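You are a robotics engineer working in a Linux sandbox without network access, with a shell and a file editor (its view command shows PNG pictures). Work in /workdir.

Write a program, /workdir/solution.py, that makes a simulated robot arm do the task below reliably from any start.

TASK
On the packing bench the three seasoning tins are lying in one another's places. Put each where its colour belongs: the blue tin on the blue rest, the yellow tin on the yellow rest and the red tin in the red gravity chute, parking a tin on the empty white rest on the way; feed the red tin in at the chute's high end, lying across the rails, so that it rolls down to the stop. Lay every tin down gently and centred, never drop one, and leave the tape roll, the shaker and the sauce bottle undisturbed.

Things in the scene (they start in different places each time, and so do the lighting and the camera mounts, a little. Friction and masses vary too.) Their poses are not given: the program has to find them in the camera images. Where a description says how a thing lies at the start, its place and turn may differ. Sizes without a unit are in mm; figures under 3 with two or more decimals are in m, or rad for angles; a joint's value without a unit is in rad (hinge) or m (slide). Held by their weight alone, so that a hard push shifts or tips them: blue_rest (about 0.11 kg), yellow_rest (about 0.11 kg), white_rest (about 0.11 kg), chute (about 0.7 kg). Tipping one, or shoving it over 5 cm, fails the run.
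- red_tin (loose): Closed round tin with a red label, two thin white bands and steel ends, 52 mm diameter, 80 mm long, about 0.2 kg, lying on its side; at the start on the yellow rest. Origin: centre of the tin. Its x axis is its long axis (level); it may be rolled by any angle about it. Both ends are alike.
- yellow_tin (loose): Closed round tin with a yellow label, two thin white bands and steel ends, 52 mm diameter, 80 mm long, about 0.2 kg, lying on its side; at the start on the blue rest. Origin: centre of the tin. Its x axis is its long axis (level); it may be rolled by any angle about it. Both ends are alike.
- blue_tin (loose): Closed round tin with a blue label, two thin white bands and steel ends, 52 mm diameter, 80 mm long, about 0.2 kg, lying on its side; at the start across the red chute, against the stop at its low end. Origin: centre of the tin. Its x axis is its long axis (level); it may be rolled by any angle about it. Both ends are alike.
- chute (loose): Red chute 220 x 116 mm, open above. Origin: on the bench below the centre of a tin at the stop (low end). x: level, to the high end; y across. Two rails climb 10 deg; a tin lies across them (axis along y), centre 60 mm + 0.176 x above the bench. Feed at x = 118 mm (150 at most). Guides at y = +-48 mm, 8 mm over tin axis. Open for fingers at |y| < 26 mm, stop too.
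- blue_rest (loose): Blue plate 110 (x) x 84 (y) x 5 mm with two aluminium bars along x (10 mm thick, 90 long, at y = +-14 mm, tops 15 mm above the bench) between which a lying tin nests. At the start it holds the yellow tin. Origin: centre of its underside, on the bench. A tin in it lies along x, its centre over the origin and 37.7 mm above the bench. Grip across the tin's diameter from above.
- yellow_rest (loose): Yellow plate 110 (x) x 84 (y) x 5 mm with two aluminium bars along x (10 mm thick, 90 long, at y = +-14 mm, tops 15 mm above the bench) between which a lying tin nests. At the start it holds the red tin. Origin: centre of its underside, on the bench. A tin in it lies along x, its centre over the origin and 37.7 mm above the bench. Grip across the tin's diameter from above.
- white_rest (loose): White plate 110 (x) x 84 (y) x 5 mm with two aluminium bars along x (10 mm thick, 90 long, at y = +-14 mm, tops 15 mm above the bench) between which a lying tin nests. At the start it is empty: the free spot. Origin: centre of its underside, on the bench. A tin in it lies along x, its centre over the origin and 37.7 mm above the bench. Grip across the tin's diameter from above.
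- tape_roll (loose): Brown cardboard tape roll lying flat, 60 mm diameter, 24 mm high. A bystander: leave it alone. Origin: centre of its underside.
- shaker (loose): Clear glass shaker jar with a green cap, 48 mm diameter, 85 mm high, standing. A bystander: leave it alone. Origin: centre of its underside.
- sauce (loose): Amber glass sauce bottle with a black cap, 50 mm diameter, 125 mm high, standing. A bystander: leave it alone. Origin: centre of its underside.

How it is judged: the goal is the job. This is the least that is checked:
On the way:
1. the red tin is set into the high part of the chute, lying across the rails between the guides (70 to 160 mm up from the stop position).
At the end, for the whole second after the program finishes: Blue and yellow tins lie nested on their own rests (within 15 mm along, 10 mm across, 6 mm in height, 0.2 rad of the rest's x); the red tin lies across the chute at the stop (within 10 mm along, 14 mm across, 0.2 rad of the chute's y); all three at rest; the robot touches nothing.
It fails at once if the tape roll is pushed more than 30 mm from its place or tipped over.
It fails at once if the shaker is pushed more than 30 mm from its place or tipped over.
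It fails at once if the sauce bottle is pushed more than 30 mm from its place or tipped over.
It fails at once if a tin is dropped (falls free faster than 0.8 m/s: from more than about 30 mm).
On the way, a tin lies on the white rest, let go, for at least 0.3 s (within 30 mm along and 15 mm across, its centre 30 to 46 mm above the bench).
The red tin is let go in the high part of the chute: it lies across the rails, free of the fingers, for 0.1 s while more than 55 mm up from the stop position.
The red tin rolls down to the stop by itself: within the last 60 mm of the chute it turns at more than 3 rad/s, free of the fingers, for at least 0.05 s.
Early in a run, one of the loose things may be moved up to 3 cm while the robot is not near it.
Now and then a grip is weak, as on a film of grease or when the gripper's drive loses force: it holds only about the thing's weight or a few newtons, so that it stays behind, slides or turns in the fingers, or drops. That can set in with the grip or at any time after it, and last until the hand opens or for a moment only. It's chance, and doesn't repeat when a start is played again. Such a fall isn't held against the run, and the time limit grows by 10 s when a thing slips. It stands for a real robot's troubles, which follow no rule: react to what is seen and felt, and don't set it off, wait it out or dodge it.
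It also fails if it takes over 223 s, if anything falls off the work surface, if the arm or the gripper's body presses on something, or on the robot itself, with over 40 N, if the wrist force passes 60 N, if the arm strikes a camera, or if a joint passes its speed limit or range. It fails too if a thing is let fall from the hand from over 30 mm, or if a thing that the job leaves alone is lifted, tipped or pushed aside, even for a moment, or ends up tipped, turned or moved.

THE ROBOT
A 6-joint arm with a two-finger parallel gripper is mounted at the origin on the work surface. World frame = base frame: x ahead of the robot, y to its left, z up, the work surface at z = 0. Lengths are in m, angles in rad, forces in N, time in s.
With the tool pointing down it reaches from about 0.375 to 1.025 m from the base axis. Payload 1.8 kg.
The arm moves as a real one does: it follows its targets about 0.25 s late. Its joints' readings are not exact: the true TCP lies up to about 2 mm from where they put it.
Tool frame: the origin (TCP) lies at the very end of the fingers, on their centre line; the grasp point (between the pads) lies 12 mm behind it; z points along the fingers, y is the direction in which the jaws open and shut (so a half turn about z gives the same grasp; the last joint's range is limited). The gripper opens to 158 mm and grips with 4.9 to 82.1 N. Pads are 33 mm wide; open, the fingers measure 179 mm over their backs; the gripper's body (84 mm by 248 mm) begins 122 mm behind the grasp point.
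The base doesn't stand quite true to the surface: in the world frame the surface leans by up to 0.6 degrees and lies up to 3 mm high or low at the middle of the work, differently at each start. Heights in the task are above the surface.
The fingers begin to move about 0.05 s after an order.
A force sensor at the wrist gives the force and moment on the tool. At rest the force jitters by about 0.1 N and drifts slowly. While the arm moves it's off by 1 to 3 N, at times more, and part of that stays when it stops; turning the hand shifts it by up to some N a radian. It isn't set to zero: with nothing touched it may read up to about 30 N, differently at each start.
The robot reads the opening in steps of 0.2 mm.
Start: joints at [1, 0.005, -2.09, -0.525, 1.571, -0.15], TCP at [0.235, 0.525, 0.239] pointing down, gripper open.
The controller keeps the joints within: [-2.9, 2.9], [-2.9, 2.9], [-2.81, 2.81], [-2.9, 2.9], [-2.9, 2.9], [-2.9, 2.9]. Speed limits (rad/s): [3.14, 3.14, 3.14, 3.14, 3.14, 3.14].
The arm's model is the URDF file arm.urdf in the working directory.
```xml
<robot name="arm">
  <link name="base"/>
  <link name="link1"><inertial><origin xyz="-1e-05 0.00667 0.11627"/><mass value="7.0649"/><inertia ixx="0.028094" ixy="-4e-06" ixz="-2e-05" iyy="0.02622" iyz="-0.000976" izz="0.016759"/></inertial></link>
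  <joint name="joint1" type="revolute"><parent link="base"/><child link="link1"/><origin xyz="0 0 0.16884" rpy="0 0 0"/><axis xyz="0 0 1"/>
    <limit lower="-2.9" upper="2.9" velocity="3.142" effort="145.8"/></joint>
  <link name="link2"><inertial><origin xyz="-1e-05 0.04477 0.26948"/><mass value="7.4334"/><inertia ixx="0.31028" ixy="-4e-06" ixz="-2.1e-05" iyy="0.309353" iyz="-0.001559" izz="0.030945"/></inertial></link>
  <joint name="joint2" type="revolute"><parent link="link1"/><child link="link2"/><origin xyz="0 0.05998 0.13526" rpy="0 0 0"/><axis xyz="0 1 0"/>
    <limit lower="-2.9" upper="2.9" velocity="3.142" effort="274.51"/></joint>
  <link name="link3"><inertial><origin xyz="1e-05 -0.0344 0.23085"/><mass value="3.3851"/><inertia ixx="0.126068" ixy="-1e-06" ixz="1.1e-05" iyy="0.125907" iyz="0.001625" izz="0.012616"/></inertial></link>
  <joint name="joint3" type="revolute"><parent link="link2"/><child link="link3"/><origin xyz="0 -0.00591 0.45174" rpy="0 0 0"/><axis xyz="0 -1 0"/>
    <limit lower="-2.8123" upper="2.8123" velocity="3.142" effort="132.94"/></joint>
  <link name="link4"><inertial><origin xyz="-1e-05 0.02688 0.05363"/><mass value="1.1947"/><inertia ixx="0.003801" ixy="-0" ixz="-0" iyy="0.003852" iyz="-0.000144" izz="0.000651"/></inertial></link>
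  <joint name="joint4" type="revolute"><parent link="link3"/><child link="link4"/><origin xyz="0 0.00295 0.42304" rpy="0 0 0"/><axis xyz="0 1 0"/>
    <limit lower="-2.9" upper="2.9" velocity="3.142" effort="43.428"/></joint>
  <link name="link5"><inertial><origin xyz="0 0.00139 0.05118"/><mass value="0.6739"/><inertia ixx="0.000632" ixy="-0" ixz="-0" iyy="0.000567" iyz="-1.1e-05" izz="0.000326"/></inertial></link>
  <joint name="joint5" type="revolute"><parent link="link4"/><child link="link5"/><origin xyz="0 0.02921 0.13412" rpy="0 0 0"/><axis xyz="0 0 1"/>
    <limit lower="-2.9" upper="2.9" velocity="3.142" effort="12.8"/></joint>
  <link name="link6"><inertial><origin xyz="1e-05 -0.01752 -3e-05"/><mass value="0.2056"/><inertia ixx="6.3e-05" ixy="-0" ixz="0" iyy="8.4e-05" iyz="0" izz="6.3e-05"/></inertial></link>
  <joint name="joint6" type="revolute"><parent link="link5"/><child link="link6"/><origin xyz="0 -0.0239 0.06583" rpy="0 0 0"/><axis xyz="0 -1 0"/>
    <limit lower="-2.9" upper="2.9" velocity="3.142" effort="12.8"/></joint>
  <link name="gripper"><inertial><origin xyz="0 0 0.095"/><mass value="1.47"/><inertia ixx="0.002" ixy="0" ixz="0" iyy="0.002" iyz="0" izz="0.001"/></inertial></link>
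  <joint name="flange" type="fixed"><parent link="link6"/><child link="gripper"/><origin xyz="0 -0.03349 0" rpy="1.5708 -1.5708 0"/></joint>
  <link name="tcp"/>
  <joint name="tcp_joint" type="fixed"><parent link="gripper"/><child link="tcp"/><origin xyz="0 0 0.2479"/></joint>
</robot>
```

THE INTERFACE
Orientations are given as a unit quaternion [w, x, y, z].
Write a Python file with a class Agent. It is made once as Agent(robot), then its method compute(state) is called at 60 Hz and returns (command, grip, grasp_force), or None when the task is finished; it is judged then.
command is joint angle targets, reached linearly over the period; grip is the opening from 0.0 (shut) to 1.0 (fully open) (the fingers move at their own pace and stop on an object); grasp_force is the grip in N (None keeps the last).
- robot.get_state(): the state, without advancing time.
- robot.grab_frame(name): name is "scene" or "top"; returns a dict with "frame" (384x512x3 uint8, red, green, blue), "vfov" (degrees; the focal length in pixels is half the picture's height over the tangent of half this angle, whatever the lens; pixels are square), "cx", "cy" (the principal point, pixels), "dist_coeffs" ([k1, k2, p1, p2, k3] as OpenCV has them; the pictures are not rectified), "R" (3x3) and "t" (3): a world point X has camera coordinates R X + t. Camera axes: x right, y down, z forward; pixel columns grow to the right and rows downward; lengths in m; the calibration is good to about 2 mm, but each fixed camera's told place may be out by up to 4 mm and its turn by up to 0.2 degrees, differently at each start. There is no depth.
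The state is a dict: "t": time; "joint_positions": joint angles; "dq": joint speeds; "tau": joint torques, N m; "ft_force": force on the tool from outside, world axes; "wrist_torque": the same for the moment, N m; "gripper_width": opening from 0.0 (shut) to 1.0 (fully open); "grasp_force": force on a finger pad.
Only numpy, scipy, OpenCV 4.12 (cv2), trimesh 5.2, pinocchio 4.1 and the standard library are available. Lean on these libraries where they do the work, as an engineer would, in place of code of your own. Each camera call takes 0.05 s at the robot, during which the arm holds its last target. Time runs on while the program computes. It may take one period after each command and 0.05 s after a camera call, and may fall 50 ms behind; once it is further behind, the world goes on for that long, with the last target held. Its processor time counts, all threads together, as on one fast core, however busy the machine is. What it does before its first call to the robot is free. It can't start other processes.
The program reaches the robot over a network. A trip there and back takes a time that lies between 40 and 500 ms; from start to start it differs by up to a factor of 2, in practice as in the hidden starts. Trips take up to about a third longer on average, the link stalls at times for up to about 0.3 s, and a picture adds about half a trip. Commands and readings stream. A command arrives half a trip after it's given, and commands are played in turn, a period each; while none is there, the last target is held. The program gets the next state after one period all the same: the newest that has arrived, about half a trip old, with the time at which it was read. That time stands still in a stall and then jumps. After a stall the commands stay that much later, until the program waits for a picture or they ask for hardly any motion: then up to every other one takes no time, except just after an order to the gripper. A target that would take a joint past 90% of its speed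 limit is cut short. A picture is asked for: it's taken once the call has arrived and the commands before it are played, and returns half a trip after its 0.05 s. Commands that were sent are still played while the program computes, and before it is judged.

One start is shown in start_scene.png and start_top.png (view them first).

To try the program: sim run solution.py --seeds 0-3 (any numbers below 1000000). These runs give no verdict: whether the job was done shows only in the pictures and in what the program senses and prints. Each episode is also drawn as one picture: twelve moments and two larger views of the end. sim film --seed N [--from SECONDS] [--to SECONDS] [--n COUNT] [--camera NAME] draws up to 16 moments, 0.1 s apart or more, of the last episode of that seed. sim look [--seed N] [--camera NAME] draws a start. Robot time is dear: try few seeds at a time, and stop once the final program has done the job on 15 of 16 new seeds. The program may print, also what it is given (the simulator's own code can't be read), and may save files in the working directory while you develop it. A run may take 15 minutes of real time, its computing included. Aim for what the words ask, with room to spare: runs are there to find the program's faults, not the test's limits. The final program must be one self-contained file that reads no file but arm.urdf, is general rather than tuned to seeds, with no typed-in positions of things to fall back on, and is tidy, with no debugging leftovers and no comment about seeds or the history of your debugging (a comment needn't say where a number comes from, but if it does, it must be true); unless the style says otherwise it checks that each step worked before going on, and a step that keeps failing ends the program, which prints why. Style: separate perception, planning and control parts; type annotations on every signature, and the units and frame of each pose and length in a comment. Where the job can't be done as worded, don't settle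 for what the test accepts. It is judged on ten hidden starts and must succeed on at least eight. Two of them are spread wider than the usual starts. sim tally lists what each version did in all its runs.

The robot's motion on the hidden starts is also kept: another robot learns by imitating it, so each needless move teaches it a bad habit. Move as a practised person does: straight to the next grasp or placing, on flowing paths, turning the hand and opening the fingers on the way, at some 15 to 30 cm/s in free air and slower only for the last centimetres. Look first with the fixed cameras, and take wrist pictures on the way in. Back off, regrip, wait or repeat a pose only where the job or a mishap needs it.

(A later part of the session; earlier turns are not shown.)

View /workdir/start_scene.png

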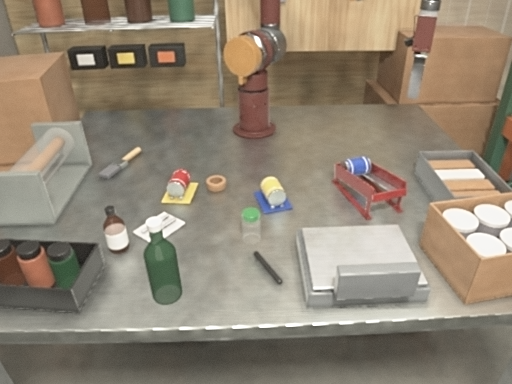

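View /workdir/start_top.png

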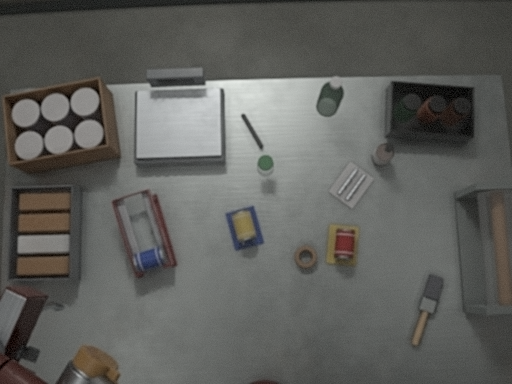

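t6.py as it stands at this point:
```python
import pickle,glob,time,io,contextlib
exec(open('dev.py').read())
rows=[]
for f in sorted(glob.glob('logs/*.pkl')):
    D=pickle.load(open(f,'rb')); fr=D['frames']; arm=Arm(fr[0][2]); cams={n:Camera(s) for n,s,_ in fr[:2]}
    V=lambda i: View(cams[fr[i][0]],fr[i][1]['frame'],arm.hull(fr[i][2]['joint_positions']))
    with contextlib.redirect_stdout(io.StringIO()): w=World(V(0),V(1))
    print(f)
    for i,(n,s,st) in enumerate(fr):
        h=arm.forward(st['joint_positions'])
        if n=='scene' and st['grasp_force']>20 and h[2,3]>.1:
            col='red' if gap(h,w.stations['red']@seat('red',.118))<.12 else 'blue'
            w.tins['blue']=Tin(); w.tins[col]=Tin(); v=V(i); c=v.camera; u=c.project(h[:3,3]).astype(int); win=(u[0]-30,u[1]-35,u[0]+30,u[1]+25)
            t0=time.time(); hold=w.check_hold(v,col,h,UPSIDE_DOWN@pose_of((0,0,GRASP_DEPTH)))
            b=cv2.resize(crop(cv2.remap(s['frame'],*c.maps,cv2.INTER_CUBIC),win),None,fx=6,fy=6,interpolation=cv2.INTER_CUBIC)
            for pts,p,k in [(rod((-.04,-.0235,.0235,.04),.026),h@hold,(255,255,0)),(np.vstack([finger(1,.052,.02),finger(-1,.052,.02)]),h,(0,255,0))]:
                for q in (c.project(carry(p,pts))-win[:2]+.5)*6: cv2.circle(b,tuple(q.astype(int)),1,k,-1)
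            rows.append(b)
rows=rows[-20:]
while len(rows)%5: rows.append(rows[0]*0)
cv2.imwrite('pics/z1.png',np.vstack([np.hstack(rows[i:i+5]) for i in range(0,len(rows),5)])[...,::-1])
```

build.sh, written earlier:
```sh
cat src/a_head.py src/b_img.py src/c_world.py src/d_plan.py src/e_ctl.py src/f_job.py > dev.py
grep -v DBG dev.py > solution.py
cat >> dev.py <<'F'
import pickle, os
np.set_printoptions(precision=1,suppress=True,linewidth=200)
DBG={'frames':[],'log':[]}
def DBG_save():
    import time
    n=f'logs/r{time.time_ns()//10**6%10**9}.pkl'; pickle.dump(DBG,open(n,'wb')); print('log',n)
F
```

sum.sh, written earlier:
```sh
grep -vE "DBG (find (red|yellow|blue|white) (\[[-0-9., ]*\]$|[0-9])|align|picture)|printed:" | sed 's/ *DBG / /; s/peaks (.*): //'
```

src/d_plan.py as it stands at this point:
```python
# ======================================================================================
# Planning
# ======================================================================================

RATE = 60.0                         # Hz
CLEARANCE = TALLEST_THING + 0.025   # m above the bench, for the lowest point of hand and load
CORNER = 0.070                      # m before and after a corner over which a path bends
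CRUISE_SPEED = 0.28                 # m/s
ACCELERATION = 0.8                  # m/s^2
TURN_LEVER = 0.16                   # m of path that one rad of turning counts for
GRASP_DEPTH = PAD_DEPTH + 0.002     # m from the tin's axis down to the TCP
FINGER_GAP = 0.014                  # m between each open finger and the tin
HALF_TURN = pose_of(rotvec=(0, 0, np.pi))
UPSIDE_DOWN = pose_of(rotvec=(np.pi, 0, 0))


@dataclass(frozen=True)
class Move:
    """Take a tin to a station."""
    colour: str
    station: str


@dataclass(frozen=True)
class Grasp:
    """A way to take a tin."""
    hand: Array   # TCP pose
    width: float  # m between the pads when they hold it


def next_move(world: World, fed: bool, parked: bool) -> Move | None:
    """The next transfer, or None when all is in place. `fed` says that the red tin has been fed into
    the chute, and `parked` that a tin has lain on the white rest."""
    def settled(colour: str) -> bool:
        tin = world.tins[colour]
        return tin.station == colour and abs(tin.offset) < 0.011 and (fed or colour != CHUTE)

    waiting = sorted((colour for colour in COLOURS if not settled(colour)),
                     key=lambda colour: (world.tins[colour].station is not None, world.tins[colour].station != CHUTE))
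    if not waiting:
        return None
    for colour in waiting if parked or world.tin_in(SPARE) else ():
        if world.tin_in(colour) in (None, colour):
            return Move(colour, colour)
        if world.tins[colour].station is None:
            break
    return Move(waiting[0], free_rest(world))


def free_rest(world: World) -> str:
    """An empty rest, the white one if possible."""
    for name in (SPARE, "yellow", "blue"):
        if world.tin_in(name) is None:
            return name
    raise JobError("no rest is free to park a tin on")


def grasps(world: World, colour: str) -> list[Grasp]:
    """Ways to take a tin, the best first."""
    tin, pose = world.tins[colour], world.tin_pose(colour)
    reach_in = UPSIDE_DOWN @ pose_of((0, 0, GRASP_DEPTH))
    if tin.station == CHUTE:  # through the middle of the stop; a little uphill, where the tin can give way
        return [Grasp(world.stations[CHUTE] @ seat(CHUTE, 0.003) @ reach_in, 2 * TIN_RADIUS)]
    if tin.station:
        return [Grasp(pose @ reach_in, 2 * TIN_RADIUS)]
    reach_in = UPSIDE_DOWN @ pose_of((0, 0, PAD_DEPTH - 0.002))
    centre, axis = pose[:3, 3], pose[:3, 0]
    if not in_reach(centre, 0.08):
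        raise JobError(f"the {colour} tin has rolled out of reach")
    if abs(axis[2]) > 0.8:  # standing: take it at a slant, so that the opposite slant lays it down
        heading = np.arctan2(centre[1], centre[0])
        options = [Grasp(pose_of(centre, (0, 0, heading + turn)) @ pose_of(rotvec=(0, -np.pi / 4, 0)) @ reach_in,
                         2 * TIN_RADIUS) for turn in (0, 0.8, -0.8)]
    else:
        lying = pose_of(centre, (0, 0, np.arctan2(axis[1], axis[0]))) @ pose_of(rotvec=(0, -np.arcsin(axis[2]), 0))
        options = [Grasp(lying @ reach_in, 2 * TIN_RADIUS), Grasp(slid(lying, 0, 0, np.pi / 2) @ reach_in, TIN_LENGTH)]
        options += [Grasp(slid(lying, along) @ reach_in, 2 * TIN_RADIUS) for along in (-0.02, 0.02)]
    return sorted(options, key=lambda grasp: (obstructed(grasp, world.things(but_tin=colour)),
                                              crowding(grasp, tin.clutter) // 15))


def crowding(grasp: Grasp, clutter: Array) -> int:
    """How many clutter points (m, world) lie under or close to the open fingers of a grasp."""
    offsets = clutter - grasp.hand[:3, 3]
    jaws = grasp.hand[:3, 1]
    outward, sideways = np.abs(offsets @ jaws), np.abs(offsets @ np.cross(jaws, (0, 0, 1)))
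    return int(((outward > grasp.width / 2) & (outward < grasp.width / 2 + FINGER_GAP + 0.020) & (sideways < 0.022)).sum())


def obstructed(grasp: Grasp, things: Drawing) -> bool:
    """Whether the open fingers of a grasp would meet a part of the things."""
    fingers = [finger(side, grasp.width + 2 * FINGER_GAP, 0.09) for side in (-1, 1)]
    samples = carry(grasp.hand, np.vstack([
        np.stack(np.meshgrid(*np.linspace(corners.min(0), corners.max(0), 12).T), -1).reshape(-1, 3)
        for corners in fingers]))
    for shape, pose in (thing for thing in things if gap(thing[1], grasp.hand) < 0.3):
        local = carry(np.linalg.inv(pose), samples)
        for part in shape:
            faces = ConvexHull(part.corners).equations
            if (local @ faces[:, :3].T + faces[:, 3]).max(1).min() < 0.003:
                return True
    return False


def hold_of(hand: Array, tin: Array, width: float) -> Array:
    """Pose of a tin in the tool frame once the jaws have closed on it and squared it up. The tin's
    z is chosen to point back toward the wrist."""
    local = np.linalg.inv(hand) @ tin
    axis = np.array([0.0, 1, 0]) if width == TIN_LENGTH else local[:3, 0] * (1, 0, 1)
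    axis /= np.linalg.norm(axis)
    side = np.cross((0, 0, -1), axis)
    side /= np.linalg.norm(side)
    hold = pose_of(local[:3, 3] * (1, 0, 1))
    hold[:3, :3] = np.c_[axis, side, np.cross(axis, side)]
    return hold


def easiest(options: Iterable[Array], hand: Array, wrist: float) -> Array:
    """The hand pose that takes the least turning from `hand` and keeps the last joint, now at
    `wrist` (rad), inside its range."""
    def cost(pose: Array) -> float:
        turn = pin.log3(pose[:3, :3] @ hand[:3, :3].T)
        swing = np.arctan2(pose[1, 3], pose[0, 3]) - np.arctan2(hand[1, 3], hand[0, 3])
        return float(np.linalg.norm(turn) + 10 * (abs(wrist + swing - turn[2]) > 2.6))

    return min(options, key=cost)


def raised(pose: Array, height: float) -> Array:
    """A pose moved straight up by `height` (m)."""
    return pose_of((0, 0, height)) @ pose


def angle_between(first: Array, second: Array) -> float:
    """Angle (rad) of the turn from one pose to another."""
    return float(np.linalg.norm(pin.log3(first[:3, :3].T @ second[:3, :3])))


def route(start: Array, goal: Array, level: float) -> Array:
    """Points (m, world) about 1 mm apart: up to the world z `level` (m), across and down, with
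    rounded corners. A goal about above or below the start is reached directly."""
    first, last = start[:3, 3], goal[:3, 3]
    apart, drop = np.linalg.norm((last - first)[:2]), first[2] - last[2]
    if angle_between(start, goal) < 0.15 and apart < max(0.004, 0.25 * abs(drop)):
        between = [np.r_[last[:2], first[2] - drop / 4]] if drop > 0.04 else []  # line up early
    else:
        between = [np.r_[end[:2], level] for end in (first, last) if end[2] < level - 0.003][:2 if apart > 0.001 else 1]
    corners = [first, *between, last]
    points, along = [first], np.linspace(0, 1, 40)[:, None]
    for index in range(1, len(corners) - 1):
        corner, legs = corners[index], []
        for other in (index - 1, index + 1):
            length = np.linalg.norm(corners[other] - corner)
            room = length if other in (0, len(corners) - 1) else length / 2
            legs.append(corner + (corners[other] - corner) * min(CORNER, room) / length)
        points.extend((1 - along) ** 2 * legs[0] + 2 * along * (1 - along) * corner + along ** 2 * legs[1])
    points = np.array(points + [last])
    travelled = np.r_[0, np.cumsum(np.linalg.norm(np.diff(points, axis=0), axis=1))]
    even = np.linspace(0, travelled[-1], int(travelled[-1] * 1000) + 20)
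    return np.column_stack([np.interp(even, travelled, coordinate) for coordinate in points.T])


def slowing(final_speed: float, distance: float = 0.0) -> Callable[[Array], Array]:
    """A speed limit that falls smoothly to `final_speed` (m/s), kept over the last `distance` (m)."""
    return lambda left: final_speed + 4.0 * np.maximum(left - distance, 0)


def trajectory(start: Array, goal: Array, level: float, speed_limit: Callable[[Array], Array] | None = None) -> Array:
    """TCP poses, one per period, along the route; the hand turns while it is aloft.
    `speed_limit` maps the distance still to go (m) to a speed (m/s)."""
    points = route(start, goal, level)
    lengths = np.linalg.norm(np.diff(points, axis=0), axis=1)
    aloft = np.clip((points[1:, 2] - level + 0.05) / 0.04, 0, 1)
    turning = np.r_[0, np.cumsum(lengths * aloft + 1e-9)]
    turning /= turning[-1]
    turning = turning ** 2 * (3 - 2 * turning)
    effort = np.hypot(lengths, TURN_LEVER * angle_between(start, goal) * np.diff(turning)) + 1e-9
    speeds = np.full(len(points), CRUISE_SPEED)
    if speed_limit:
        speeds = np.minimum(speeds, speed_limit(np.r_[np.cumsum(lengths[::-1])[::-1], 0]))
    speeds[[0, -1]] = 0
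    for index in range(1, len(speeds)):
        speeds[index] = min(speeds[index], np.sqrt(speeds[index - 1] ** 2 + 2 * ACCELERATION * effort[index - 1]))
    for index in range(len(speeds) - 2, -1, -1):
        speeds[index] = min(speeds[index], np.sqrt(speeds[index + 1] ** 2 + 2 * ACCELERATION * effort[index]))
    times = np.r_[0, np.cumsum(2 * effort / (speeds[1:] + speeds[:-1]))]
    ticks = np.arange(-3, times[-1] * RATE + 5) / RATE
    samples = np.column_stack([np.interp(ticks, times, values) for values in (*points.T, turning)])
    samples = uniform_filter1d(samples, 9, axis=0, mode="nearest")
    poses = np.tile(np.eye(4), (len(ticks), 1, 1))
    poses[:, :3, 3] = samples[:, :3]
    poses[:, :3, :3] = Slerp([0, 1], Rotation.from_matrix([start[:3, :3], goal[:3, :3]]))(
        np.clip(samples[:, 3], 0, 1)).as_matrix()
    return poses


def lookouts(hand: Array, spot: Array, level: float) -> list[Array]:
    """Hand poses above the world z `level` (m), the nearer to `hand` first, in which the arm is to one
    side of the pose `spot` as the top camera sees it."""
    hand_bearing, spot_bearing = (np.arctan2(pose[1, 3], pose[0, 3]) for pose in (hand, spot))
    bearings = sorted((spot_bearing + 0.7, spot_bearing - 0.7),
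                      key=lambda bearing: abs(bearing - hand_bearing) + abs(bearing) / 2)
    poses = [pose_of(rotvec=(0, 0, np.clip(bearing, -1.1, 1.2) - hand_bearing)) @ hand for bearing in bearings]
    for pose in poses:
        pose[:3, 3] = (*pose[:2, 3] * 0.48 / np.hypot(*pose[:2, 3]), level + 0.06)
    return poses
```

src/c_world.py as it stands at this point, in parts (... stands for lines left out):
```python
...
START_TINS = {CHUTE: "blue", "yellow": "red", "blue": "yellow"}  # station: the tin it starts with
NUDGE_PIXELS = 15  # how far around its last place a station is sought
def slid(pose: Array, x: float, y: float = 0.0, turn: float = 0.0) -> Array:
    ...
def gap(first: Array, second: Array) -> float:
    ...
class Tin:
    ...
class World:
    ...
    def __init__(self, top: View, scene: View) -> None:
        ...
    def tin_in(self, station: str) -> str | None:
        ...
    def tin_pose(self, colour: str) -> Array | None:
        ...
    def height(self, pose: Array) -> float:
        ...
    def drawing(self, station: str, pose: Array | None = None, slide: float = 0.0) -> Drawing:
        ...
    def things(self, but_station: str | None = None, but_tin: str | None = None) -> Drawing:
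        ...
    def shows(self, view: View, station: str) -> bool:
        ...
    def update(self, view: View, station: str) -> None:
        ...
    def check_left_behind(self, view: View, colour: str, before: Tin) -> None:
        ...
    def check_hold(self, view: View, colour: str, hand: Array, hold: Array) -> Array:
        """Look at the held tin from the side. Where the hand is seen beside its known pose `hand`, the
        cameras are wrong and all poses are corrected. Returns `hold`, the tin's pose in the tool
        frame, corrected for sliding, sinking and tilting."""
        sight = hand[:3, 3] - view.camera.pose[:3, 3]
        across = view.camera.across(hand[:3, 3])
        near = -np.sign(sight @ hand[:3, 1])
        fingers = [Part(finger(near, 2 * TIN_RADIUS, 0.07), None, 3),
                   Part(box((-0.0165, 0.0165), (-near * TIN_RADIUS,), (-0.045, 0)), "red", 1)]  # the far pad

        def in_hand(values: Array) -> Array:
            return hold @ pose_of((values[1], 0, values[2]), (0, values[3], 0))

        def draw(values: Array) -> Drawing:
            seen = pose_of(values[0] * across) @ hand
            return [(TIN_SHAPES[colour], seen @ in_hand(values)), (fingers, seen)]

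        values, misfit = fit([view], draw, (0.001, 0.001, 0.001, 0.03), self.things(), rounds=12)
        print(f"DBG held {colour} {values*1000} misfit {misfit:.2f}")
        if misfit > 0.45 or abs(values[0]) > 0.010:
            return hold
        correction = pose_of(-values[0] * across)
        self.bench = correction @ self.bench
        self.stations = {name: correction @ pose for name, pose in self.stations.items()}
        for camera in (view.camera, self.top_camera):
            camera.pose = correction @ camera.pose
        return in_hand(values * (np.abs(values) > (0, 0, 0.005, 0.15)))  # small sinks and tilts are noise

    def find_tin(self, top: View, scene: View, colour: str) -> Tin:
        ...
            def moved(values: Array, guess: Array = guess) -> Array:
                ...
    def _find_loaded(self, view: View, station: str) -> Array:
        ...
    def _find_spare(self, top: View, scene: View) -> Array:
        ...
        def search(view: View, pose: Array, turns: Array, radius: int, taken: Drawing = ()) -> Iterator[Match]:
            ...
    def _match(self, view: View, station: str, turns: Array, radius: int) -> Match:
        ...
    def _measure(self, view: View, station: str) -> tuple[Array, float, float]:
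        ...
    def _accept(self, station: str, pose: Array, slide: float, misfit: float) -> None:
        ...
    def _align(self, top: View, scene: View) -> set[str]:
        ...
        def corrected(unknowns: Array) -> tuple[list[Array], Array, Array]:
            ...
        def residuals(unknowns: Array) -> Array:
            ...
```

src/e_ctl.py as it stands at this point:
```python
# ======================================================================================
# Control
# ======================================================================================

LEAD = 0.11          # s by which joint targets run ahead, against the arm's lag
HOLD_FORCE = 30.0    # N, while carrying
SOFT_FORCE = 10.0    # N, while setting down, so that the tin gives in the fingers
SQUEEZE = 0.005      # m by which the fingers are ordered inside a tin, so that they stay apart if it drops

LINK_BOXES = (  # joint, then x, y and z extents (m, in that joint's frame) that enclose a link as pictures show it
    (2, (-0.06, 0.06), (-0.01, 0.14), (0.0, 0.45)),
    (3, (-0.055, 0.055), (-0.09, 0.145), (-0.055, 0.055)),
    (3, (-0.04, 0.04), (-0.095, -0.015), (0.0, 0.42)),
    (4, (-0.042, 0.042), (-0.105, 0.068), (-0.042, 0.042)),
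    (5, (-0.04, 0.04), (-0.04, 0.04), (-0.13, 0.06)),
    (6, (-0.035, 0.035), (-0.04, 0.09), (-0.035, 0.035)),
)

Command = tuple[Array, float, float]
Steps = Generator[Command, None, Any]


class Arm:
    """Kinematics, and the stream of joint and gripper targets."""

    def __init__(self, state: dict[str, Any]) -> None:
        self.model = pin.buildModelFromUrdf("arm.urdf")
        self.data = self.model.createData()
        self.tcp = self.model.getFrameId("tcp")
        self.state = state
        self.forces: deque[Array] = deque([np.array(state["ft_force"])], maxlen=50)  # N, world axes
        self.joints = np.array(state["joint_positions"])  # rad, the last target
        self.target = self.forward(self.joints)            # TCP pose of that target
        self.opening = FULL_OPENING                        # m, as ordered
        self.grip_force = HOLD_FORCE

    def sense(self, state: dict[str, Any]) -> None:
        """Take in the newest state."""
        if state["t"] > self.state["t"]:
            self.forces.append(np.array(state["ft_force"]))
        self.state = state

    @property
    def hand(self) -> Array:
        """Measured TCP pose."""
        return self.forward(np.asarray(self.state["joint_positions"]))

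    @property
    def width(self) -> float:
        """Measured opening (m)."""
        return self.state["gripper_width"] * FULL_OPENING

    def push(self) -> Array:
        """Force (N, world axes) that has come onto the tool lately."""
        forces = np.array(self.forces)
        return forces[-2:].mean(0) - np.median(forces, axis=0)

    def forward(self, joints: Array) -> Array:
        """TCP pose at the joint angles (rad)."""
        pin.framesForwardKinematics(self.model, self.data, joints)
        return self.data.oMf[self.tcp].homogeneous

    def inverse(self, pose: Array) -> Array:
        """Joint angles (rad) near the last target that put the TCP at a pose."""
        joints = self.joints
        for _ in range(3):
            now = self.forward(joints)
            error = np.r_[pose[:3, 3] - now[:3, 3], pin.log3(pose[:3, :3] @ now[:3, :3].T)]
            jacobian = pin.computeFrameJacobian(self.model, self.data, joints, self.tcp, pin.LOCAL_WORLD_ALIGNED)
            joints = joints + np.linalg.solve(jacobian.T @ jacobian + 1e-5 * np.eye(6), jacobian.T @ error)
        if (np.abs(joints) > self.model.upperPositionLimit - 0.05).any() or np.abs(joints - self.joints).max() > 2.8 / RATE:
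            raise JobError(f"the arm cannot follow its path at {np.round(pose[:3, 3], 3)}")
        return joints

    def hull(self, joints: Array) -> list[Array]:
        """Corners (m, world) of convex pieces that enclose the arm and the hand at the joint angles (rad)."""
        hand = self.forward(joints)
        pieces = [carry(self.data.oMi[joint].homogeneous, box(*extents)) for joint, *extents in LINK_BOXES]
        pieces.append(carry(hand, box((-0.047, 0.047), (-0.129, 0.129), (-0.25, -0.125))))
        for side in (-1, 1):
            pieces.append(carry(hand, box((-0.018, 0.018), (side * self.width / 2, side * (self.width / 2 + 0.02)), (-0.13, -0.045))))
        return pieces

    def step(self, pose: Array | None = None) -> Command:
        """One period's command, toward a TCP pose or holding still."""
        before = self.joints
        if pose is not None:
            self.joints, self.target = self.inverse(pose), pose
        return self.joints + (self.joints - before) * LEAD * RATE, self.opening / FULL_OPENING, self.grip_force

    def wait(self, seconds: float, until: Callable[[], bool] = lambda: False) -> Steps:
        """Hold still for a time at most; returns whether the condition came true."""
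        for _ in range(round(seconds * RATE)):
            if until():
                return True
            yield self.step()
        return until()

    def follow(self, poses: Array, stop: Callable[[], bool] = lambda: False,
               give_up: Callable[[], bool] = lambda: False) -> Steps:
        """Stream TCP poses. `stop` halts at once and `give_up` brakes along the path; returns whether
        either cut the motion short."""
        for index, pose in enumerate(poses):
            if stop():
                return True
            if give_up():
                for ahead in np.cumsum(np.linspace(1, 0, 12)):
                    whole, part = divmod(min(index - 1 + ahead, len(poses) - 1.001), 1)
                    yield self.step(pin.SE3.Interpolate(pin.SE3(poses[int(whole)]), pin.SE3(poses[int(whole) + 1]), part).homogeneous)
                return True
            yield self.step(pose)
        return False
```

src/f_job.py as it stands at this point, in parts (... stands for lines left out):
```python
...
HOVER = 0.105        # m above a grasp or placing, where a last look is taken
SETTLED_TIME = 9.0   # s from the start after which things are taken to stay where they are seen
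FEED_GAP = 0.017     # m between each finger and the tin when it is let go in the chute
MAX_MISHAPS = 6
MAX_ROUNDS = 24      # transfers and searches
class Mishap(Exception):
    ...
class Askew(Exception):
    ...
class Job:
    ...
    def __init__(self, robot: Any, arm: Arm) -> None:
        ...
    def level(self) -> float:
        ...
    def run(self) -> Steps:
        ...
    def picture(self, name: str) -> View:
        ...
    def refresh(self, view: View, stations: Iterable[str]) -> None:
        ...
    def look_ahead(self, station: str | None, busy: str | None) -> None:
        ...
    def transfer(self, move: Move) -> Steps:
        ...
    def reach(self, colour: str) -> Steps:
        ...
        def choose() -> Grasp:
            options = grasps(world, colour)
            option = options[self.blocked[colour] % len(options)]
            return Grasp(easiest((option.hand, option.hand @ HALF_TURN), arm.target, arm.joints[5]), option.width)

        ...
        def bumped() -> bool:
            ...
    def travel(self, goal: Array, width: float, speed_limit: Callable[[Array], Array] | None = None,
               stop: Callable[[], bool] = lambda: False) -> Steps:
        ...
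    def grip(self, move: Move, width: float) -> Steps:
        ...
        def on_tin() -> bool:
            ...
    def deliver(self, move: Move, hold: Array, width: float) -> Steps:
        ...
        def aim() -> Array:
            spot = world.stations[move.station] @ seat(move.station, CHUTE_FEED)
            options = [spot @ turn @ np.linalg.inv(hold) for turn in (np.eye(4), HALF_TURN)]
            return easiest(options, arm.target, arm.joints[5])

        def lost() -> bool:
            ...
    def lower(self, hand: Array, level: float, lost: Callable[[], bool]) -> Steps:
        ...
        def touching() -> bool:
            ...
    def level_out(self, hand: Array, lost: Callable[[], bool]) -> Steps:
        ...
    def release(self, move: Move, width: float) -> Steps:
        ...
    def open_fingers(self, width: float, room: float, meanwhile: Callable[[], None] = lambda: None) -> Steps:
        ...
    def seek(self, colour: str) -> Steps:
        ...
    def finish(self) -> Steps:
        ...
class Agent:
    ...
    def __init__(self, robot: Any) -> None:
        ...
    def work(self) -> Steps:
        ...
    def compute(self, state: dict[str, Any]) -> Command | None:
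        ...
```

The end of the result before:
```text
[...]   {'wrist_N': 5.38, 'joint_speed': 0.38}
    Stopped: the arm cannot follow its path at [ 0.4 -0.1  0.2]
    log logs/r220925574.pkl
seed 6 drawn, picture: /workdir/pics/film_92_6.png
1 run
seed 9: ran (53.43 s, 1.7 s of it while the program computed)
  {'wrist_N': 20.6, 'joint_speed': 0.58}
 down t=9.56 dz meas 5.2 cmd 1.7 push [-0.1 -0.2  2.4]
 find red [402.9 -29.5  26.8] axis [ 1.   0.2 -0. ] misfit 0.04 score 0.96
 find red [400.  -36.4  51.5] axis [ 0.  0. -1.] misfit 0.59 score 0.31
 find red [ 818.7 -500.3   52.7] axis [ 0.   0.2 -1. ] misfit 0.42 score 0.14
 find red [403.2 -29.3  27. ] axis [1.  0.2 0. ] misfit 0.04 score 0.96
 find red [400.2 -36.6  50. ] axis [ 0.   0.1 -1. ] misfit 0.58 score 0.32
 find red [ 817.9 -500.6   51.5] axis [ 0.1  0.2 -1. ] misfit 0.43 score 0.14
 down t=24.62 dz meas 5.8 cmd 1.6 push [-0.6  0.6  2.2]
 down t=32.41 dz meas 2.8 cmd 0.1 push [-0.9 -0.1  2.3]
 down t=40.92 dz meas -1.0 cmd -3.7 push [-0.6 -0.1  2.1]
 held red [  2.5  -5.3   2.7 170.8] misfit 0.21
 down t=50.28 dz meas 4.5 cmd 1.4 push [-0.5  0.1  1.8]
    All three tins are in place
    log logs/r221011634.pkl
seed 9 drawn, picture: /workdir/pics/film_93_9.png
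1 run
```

```bash
cd /workdir; python - <<'E'
def rep(s,a,b):
    assert a in s,a
    return s.replace(a,b)
s=open('src/d_plan.py').read()
s=rep(s,"for turn in (0, 0.8, -0.8)]","for turn in (np.pi / 2, -np.pi / 2, np.pi)]")
s=rep(s,'''    """The hand pose that takes the least turning from `hand` and keeps the last joint, now at
    `wrist` (rad), inside its range."""''','''    """The hand pose that takes the least turning from `hand`, keeps the last joint, now at `wrist`
    (rad), inside its range and does not lean far toward the base."""''')
s=rep(s,"        return float(np.linalg.norm(turn) + 10 * (abs(wrist + swing - turn[2]) > 2.6))","""        cramped = pose[:2, 2] @ pose[:2, 3] > 0.5 * np.hypot(*pose[:2, 3])
        return float(np.linalg.norm(turn) + 10 * (abs(wrist + swing - turn[2]) > 2.6) + 5 * cramped)""")
open('src/d_plan.py','w').write(s)
s=open('src/c_world.py').read()
s=rep(s,"(0, 0, 0.005, 0.15)","(0, 0, 0.005, 0.22)")
open('src/c_world.py','w').write(s)
t=open('stand.py').read(); t=t[t.index('_run=Job.run'):].replace("(.40,-.03,","(.50,.07,").replace("(0,0,.3))","(0,0,.6))")
open('hack.txt','w').write(t)
E
sh build.sh; (cat dev.py hack.txt; echo MODE=0) > s0.py; sim run s0.py --seeds 6 | grep -vE "DBG +(update|side|white)" | sh sum.sh; sed -i 's/if n==.scene. and st\[.grasp_force.\]>20 and h\[2,3\]>.1:/if n=="scene" and st["grasp_force"]>20 and h[2,3]>.16:/; s/col=.red. if .*/col="red"/' t6.py; python t6.py | grep held | tail -20
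```

View /workdir/pics/z1.png

```text
seed 6: ran (10.73 s, 0.97 s of it while the program computed)
  {'wrist_N': 4.65, 'joint_speed': 0.58}
    Stopped: the arm cannot follow its path at [ 0.5 -0.   0.2]
    log logs/r221050092.pkl
seed 6 drawn, picture: /workdir/pics/film_94_6.png
1 run
DBG held red [-1.6 -1.2 -2.9  3.8] misfit 0.18
DBG held red [  0.2   4.    2.9 -62.9] misfit 0.24
DBG held red [ -4.3  -0.8  -2.4 -33.9] misfit 0.27
DBG held red [-3.9  2.9  4.2 12.8] misfit 0.30
DBG held red [-2.3 -3.7 -1.2 17.2] misfit 0.22
DBG held red [ -1.7   0.9   0.8 -39.5] misfit 0.30
DBG held red [  2.2   0.    4.  -90.4] misfit 0.26
DBG held red [ -1.4   1.5   1.5 -40.1] misfit 0.13
DBG held red [ -1.6   2.6  -0.9 -23.6] misfit 0.21
DBG held red [ 0.2 -0.6 -0.3 56.6] misfit 0.19
DBG held red [-0.5  2.5  1.7 35.4] misfit 0.12
DBG held red [-3.4  4.1 -6.   1.1] misfit 0.23
DBG held red [ 1.  -2.  -1.5 10. ] misfit 0.17
DBG held red [  2.4  -1.6   0.2 -30.3] misfit 0.11
DBG held red [  0.9  -0.4   2.7 -29.2] misfit 0.18
DBG held red [2.7 7.3 5.3 0.4] misfit 0.09
DBG held red [  -0.5  -12.1   -0.8 -111.4] misfit 0.13
DBG held red [  1.    2.2   1.7 -33.1] misfit 0.14
DBG held red [  0.6  -1.6   3.3 -47.2] misfit 0.16
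DBG held red [   2.5    4.2    3.5 -107.8] misfit 0.22
```

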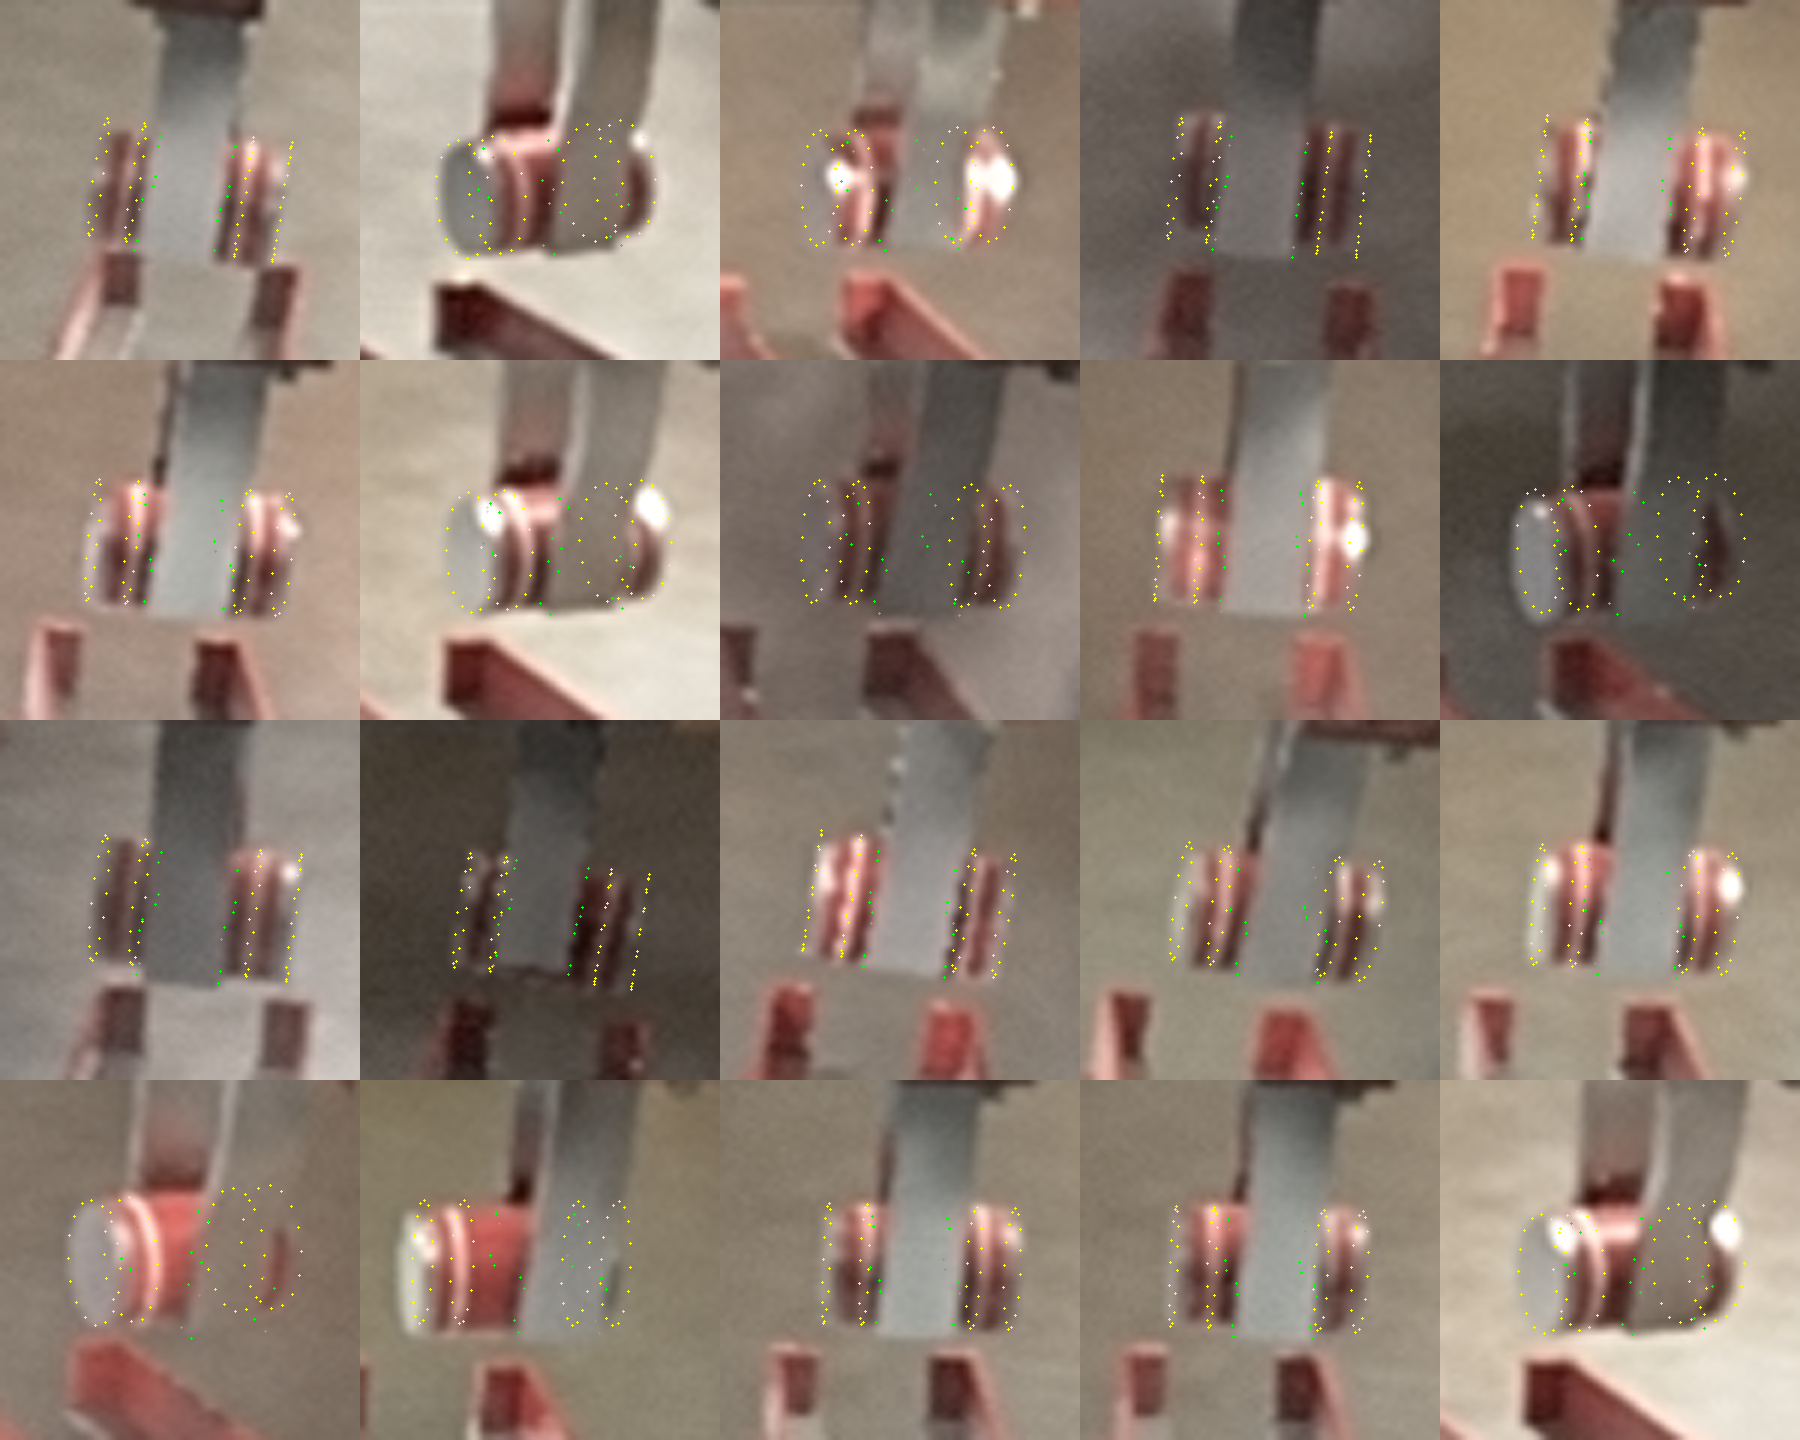

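```bash
cd /workdir; cat > t10.py <<'E'
import pickle
exec(open('solution.py').read())
np.set_printoptions(precision=2,suppress=True,linewidth=200)
D=pickle.load(open('logs/r221050092.pkl','rb')); print([c[0] for s,c in D['log'][-40:-1:8]])
st=D['log'][0][0]; rng=np.random.default_rng(1)
class W:
    def things(s,**k): return []
    def tin_pose(s,c): return s.p
def go(arm,goal):
    for p in trajectory(arm.target,goal,.16): arm.step(p)
for name in ('lying','standing'):
  fails={}
  for i in range(150):
    arm=Arm(st); w=W(); r,b=rng.uniform(.36,.85),rng.uniform(-.7,.6); stage='pre'
    w.p=pose_of((r*np.cos(b),r*np.sin(b),.035),(0,0,rng.uniform(0,6.3)))@pose_of(rotvec=(0,np.pi/2*(name=='standing'),0)); w.tins={'red':Tin(loose=w.p,clutter=np.zeros((0,3)))}
    try:
        go(arm,lookouts(arm.target,w.p,.15)[0]); g=grasps(w,'red')[rng.integers(2)]; h=easiest((g.hand,g.hand@HALF_TURN),arm.target,arm.joints[5]); stage='pick'; go(arm,h)
        hold=hold_of(h,w.p,g.width); spot=pose_of((rng.uniform(.35,.78),rng.uniform(-.4,.2),.038),(0,0,rng.uniform(-.8,.8))); stage='place'
        go(arm,easiest([spot@t@np.linalg.inv(hold) for t in (np.eye(4),HALF_TURN)],arm.target,arm.joints[5])); stage='next'
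        h=pose_of((rng.uniform(.35,.78),rng.uniform(-.4,.2),.024),(0,0,rng.uniform(-.8,.8)))@UPSIDE_DOWN; go(arm,easiest((h,h@HALF_TURN),arm.target,arm.joints[5]))
    except JobError as e: fails.setdefault(stage,[]).append(arm.joints)
  for k,v in fails.items(): print(name,k,len(v),'\n',np.array(v[:6]))
E
python t10.py
```

```text
[array([-0.48, -0.18, -2.43, -0.65,  1.59, -1.  ]), array([-0.51, -0.22, -2.52, -0.78,  1.72, -1.04]), array([-0.54, -0.23, -2.61, -0.92,  1.85, -1.07]), array([-0.56, -0.21, -2.69, -1.1 ,  1.99, -1.09]), array([-0.57, -0.12, -2.77, -1.33,  2.11, -1.08])]
lying place 1 
 [[-0.28 -0.21 -2.76 -0.98  1.57 -2.2 ]]
lying pick 2 
 [[ 0.14  0.06 -2.76 -1.25  1.57 -0.25]
 [-0.73  0.02 -2.76 -1.21  1.57 -1.37]]
lying next 1 
 [[-0.29 -0.17 -2.76 -1.02  1.57  0.14]]
standing place 39 
 [[-0.1   0.34 -1.75  0.12  1.48 -2.84]
 [-0.52  1.01 -0.63  0.53  1.47 -0.42]
 [-0.5   0.52 -1.5   0.25  1.76 -2.84]
 [ 0.05  0.28 -1.88  0.11  1.82 -2.84]
 [-0.63  0.4  -2.69 -2.02  2.   -0.82]
 [ 0.22 -0.11 -2.76 -1.38  1.33 -1.13]]
standing next 4 
 [[-0.6   0.52 -2.64 -2.18  1.98 -0.53]
 [-0.8   0.36 -2.6  -1.87  1.99 -0.69]
 [-0.28 -0.18 -2.76 -1.01  1.57  0.1 ]
 [-0.52  0.46 -2.4  -1.8   1.91 -0.51]]
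```

```bash
cd /workdir; python - <<'E'
def rep(s,a,b):
    assert a in s,a
    return s.replace(a,b)
s=open('src/d_plan.py').read()
a=s.index("def easiest("); b=s.index("def raised(")
s=s[:a]+s[b:]
s=rep(s,"def lookouts(",'''def easiest(options: Iterable[Array], start: Array, level: float, feasible: Callable[[Array], bool]) -> Array:
    """Of some hand poses, the one that takes the least turning from `start` among those whose
    trajectory by way of the world z `level` (m) is feasible."""
    for goal in sorted(options, key=lambda option: angle_between(start, option)):
        if feasible(trajectory(start, goal, level)):
            return goal
    raise JobError(f"the arm cannot get to {np.round(goal[:3, 3], 3)}")


def lookouts(''')
s=rep(s,'''[:2 if apart > 0.001 else 1]
''','''[:2 if apart > 0.001 else 1]
        middle = (first + last)[:2] / 2
        if apart > 0.3 and np.linalg.norm(middle) < REACH[0]:  # keep the elbow from folding up
            between.insert(int(first[2] < level - 0.003), np.r_[middle * (REACH[0] + 0.02) / np.linalg.norm(middle), level])
''')
s=rep(s,"in_reach(centre, 0.08)","in_reach(centre)")
open('src/d_plan.py','w').write(s)
s=open('src/e_ctl.py').read()
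a=s.index("    def inverse("); b=s.index("    def hull(")
s=s[:a]+'''    def inverse(self, pose: Array, near: Array, periods: int = 1) -> Array | None:
        """Joint angles (rad) that put the TCP at a pose, or None if they are out of range or cannot be
        reached from `near` (rad) in that many periods."""
        joints = near
        for _ in range(3):
            now = self.forward(joints)
            error = np.r_[pose[:3, 3] - now[:3, 3], pin.log3(pose[:3, :3] @ now[:3, :3].T)]
            jacobian = pin.computeFrameJacobian(self.model, self.data, joints, self.tcp, pin.LOCAL_WORLD_ALIGNED)
            joints = joints + np.linalg.solve(jacobian.T @ jacobian + 1e-5 * np.eye(6), jacobian.T @ error)
        in_range = np.all(np.abs(joints) < self.model.upperPositionLimit - 0.025)
        in_time = np.all(np.abs(joints - near) < 0.88 * self.model.velocityLimit * periods / RATE)
        return joints if in_range and in_time else None

    def can_follow(self, poses: Array) -> bool:
        """Whether the joints can keep up with TCP poses, one per period, with range to spare in the wrist."""
        joints = self.joints
        for pose in poses[::5]:
            joints = self.inverse(pose, joints, 5)
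            if joints is None:
                return False
        return bool(abs(joints[5]) < 2.7)

'''+s[b:]
s=rep(s,'''            self.joints, self.target = self.inverse(pose), pose
''','''            joints = self.inverse(pose, before)
            if joints is None:
                raise JobError(f"the arm cannot follow its path at {np.round(pose[:3, 3], 3)}")
            self.joints, self.target = joints, pose
''')
open('src/e_ctl.py','w').write(s)
s=open('src/f_job.py').read()
s=rep(s,"return Grasp(easiest((option.hand, option.hand @ HALF_TURN), arm.target, arm.joints[5]), option.width)","hand = easiest((option.hand, option.hand @ HALF_TURN), arm.target, self.level, arm.can_follow)\n            return Grasp(hand, option.width)")
s=rep(s,"easiest(options, arm.target, arm.joints[5])","easiest(options, arm.target, level, arm.can_follow)")
open('src/f_job.py','w').write(s)
for f in ('t10.py','hack.txt'):
    s=open(f).read().replace("arm.target,arm.joints[5])","arm.target,.16,arm.can_follow)").replace("uniform(.35,.78)","uniform(.38,.78)").replace("uniform(.36,.85)","uniform(.37,.85)").replace("(.50,.07,","(.63,.1,")
    open(f,'w').write(s)
E
sh build.sh; python t10.py; (cat dev.py hack.txt; echo MODE=0) > s0.py; sim run s0.py --seeds 6 | grep -vE "DBG +(update|side|white)" | sh sum.sh
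```

```text
[array([-0.48, -0.18, -2.43, -0.65,  1.59, -1.  ]), array([-0.51, -0.22, -2.52, -0.78,  1.72, -1.04]), array([-0.54, -0.23, -2.61, -0.92,  1.85, -1.07]), array([-0.56, -0.21, -2.69, -1.1 ,  1.99, -1.09]), array([-0.57, -0.12, -2.77, -1.33,  2.11, -1.08])]
standing place 18 
 [[ 0.12  0.87 -1.57 -0.72  0.8  -1.36]
 [ 0.28  0.61 -2.15 -0.98  0.81 -1.29]
 [ 0.61  0.42 -2.57 -1.14  0.83 -1.17]
 [-0.16  0.52 -2.35 -1.06  0.81 -1.24]
 [-0.4   0.82 -1.68 -0.77  0.8  -1.35]
 [ 0.56  0.78 -1.76 -0.81  0.8  -1.34]]
standing next 5 
 [[-0.15  1.05 -2.13 -2.38  1.72 -0.15]
 [-0.69  0.48 -2.42 -1.92  1.81 -0.29]
 [-0.6   1.06 -2.38 -2.56  1.99 -0.46]
 [-0.12  1.12 -2.4  -2.72  1.75 -0.18]
 [ 0.09  1.14 -2.52 -2.75  1.11  0.52]]
seed 6: ran (13.82 s, 0.97 s of it while the program computed)
  {'wrist_N': 9.57, 'joint_speed': 0.55}
 down t=11.13 dz meas 6.2 cmd 1.8 push [-0.4 -0.7  2.3]
    Stopped: the arm cannot follow its path at [0.6 0.1 0.1]
    log logs/r221179930.pkl
seed 6 drawn, picture: /workdir/pics/film_95_6.png
1 run
```

```bash
cd /workdir; python - <<'E'
def rep(s,a,b):
    assert a in s,a
    return s.replace(a,b)
s=open('src/d_plan.py').read()
a=s.index("    poses = [pose_of(rotvec=(0, 0, np.clip(bearing")
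s=s[:a]+'''    twist = np.arctan2(hand[0, 1], -hand[1, 1]) - hand_bearing  # rad, of the jaws against the arm
    return [pose_of(rotvec=(0, 0, np.clip(bearing, -1.1, 1.2))) @ pose_of((0.48, 0, level + 0.06), (0, 0, twist))
            @ UPSIDE_DOWN for bearing in bearings]


'''
open('src/d_plan.py','w').write(s)
s=open('hack.txt').read(); a=s.index("    if mode==0:\n"); b=s.index("    yield from _run"); open('hack.txt','w').write(s[:a]+s[b:])
E
sh build.sh; python t10.py | grep -E "^(lying|stand)"; (cat dev.py hack.txt; echo MODE=0) > s0.py; sim run s0.py --seeds 6 | grep -vE "DBG +(update|side|white)" | sh sum.sh
```

```text
standing place 18 
standing next 5 
seed 6: ran (16.81 s, 0.9 s of it while the program computed)
  {'wrist_N': 2.61, 'joint_speed': 0.55}
    Stopped: nothing bears the tin where it should lie
    log logs/r221243991.pkl
seed 6 drawn, picture: /workdir/pics/film_96_6.png
1 run
```

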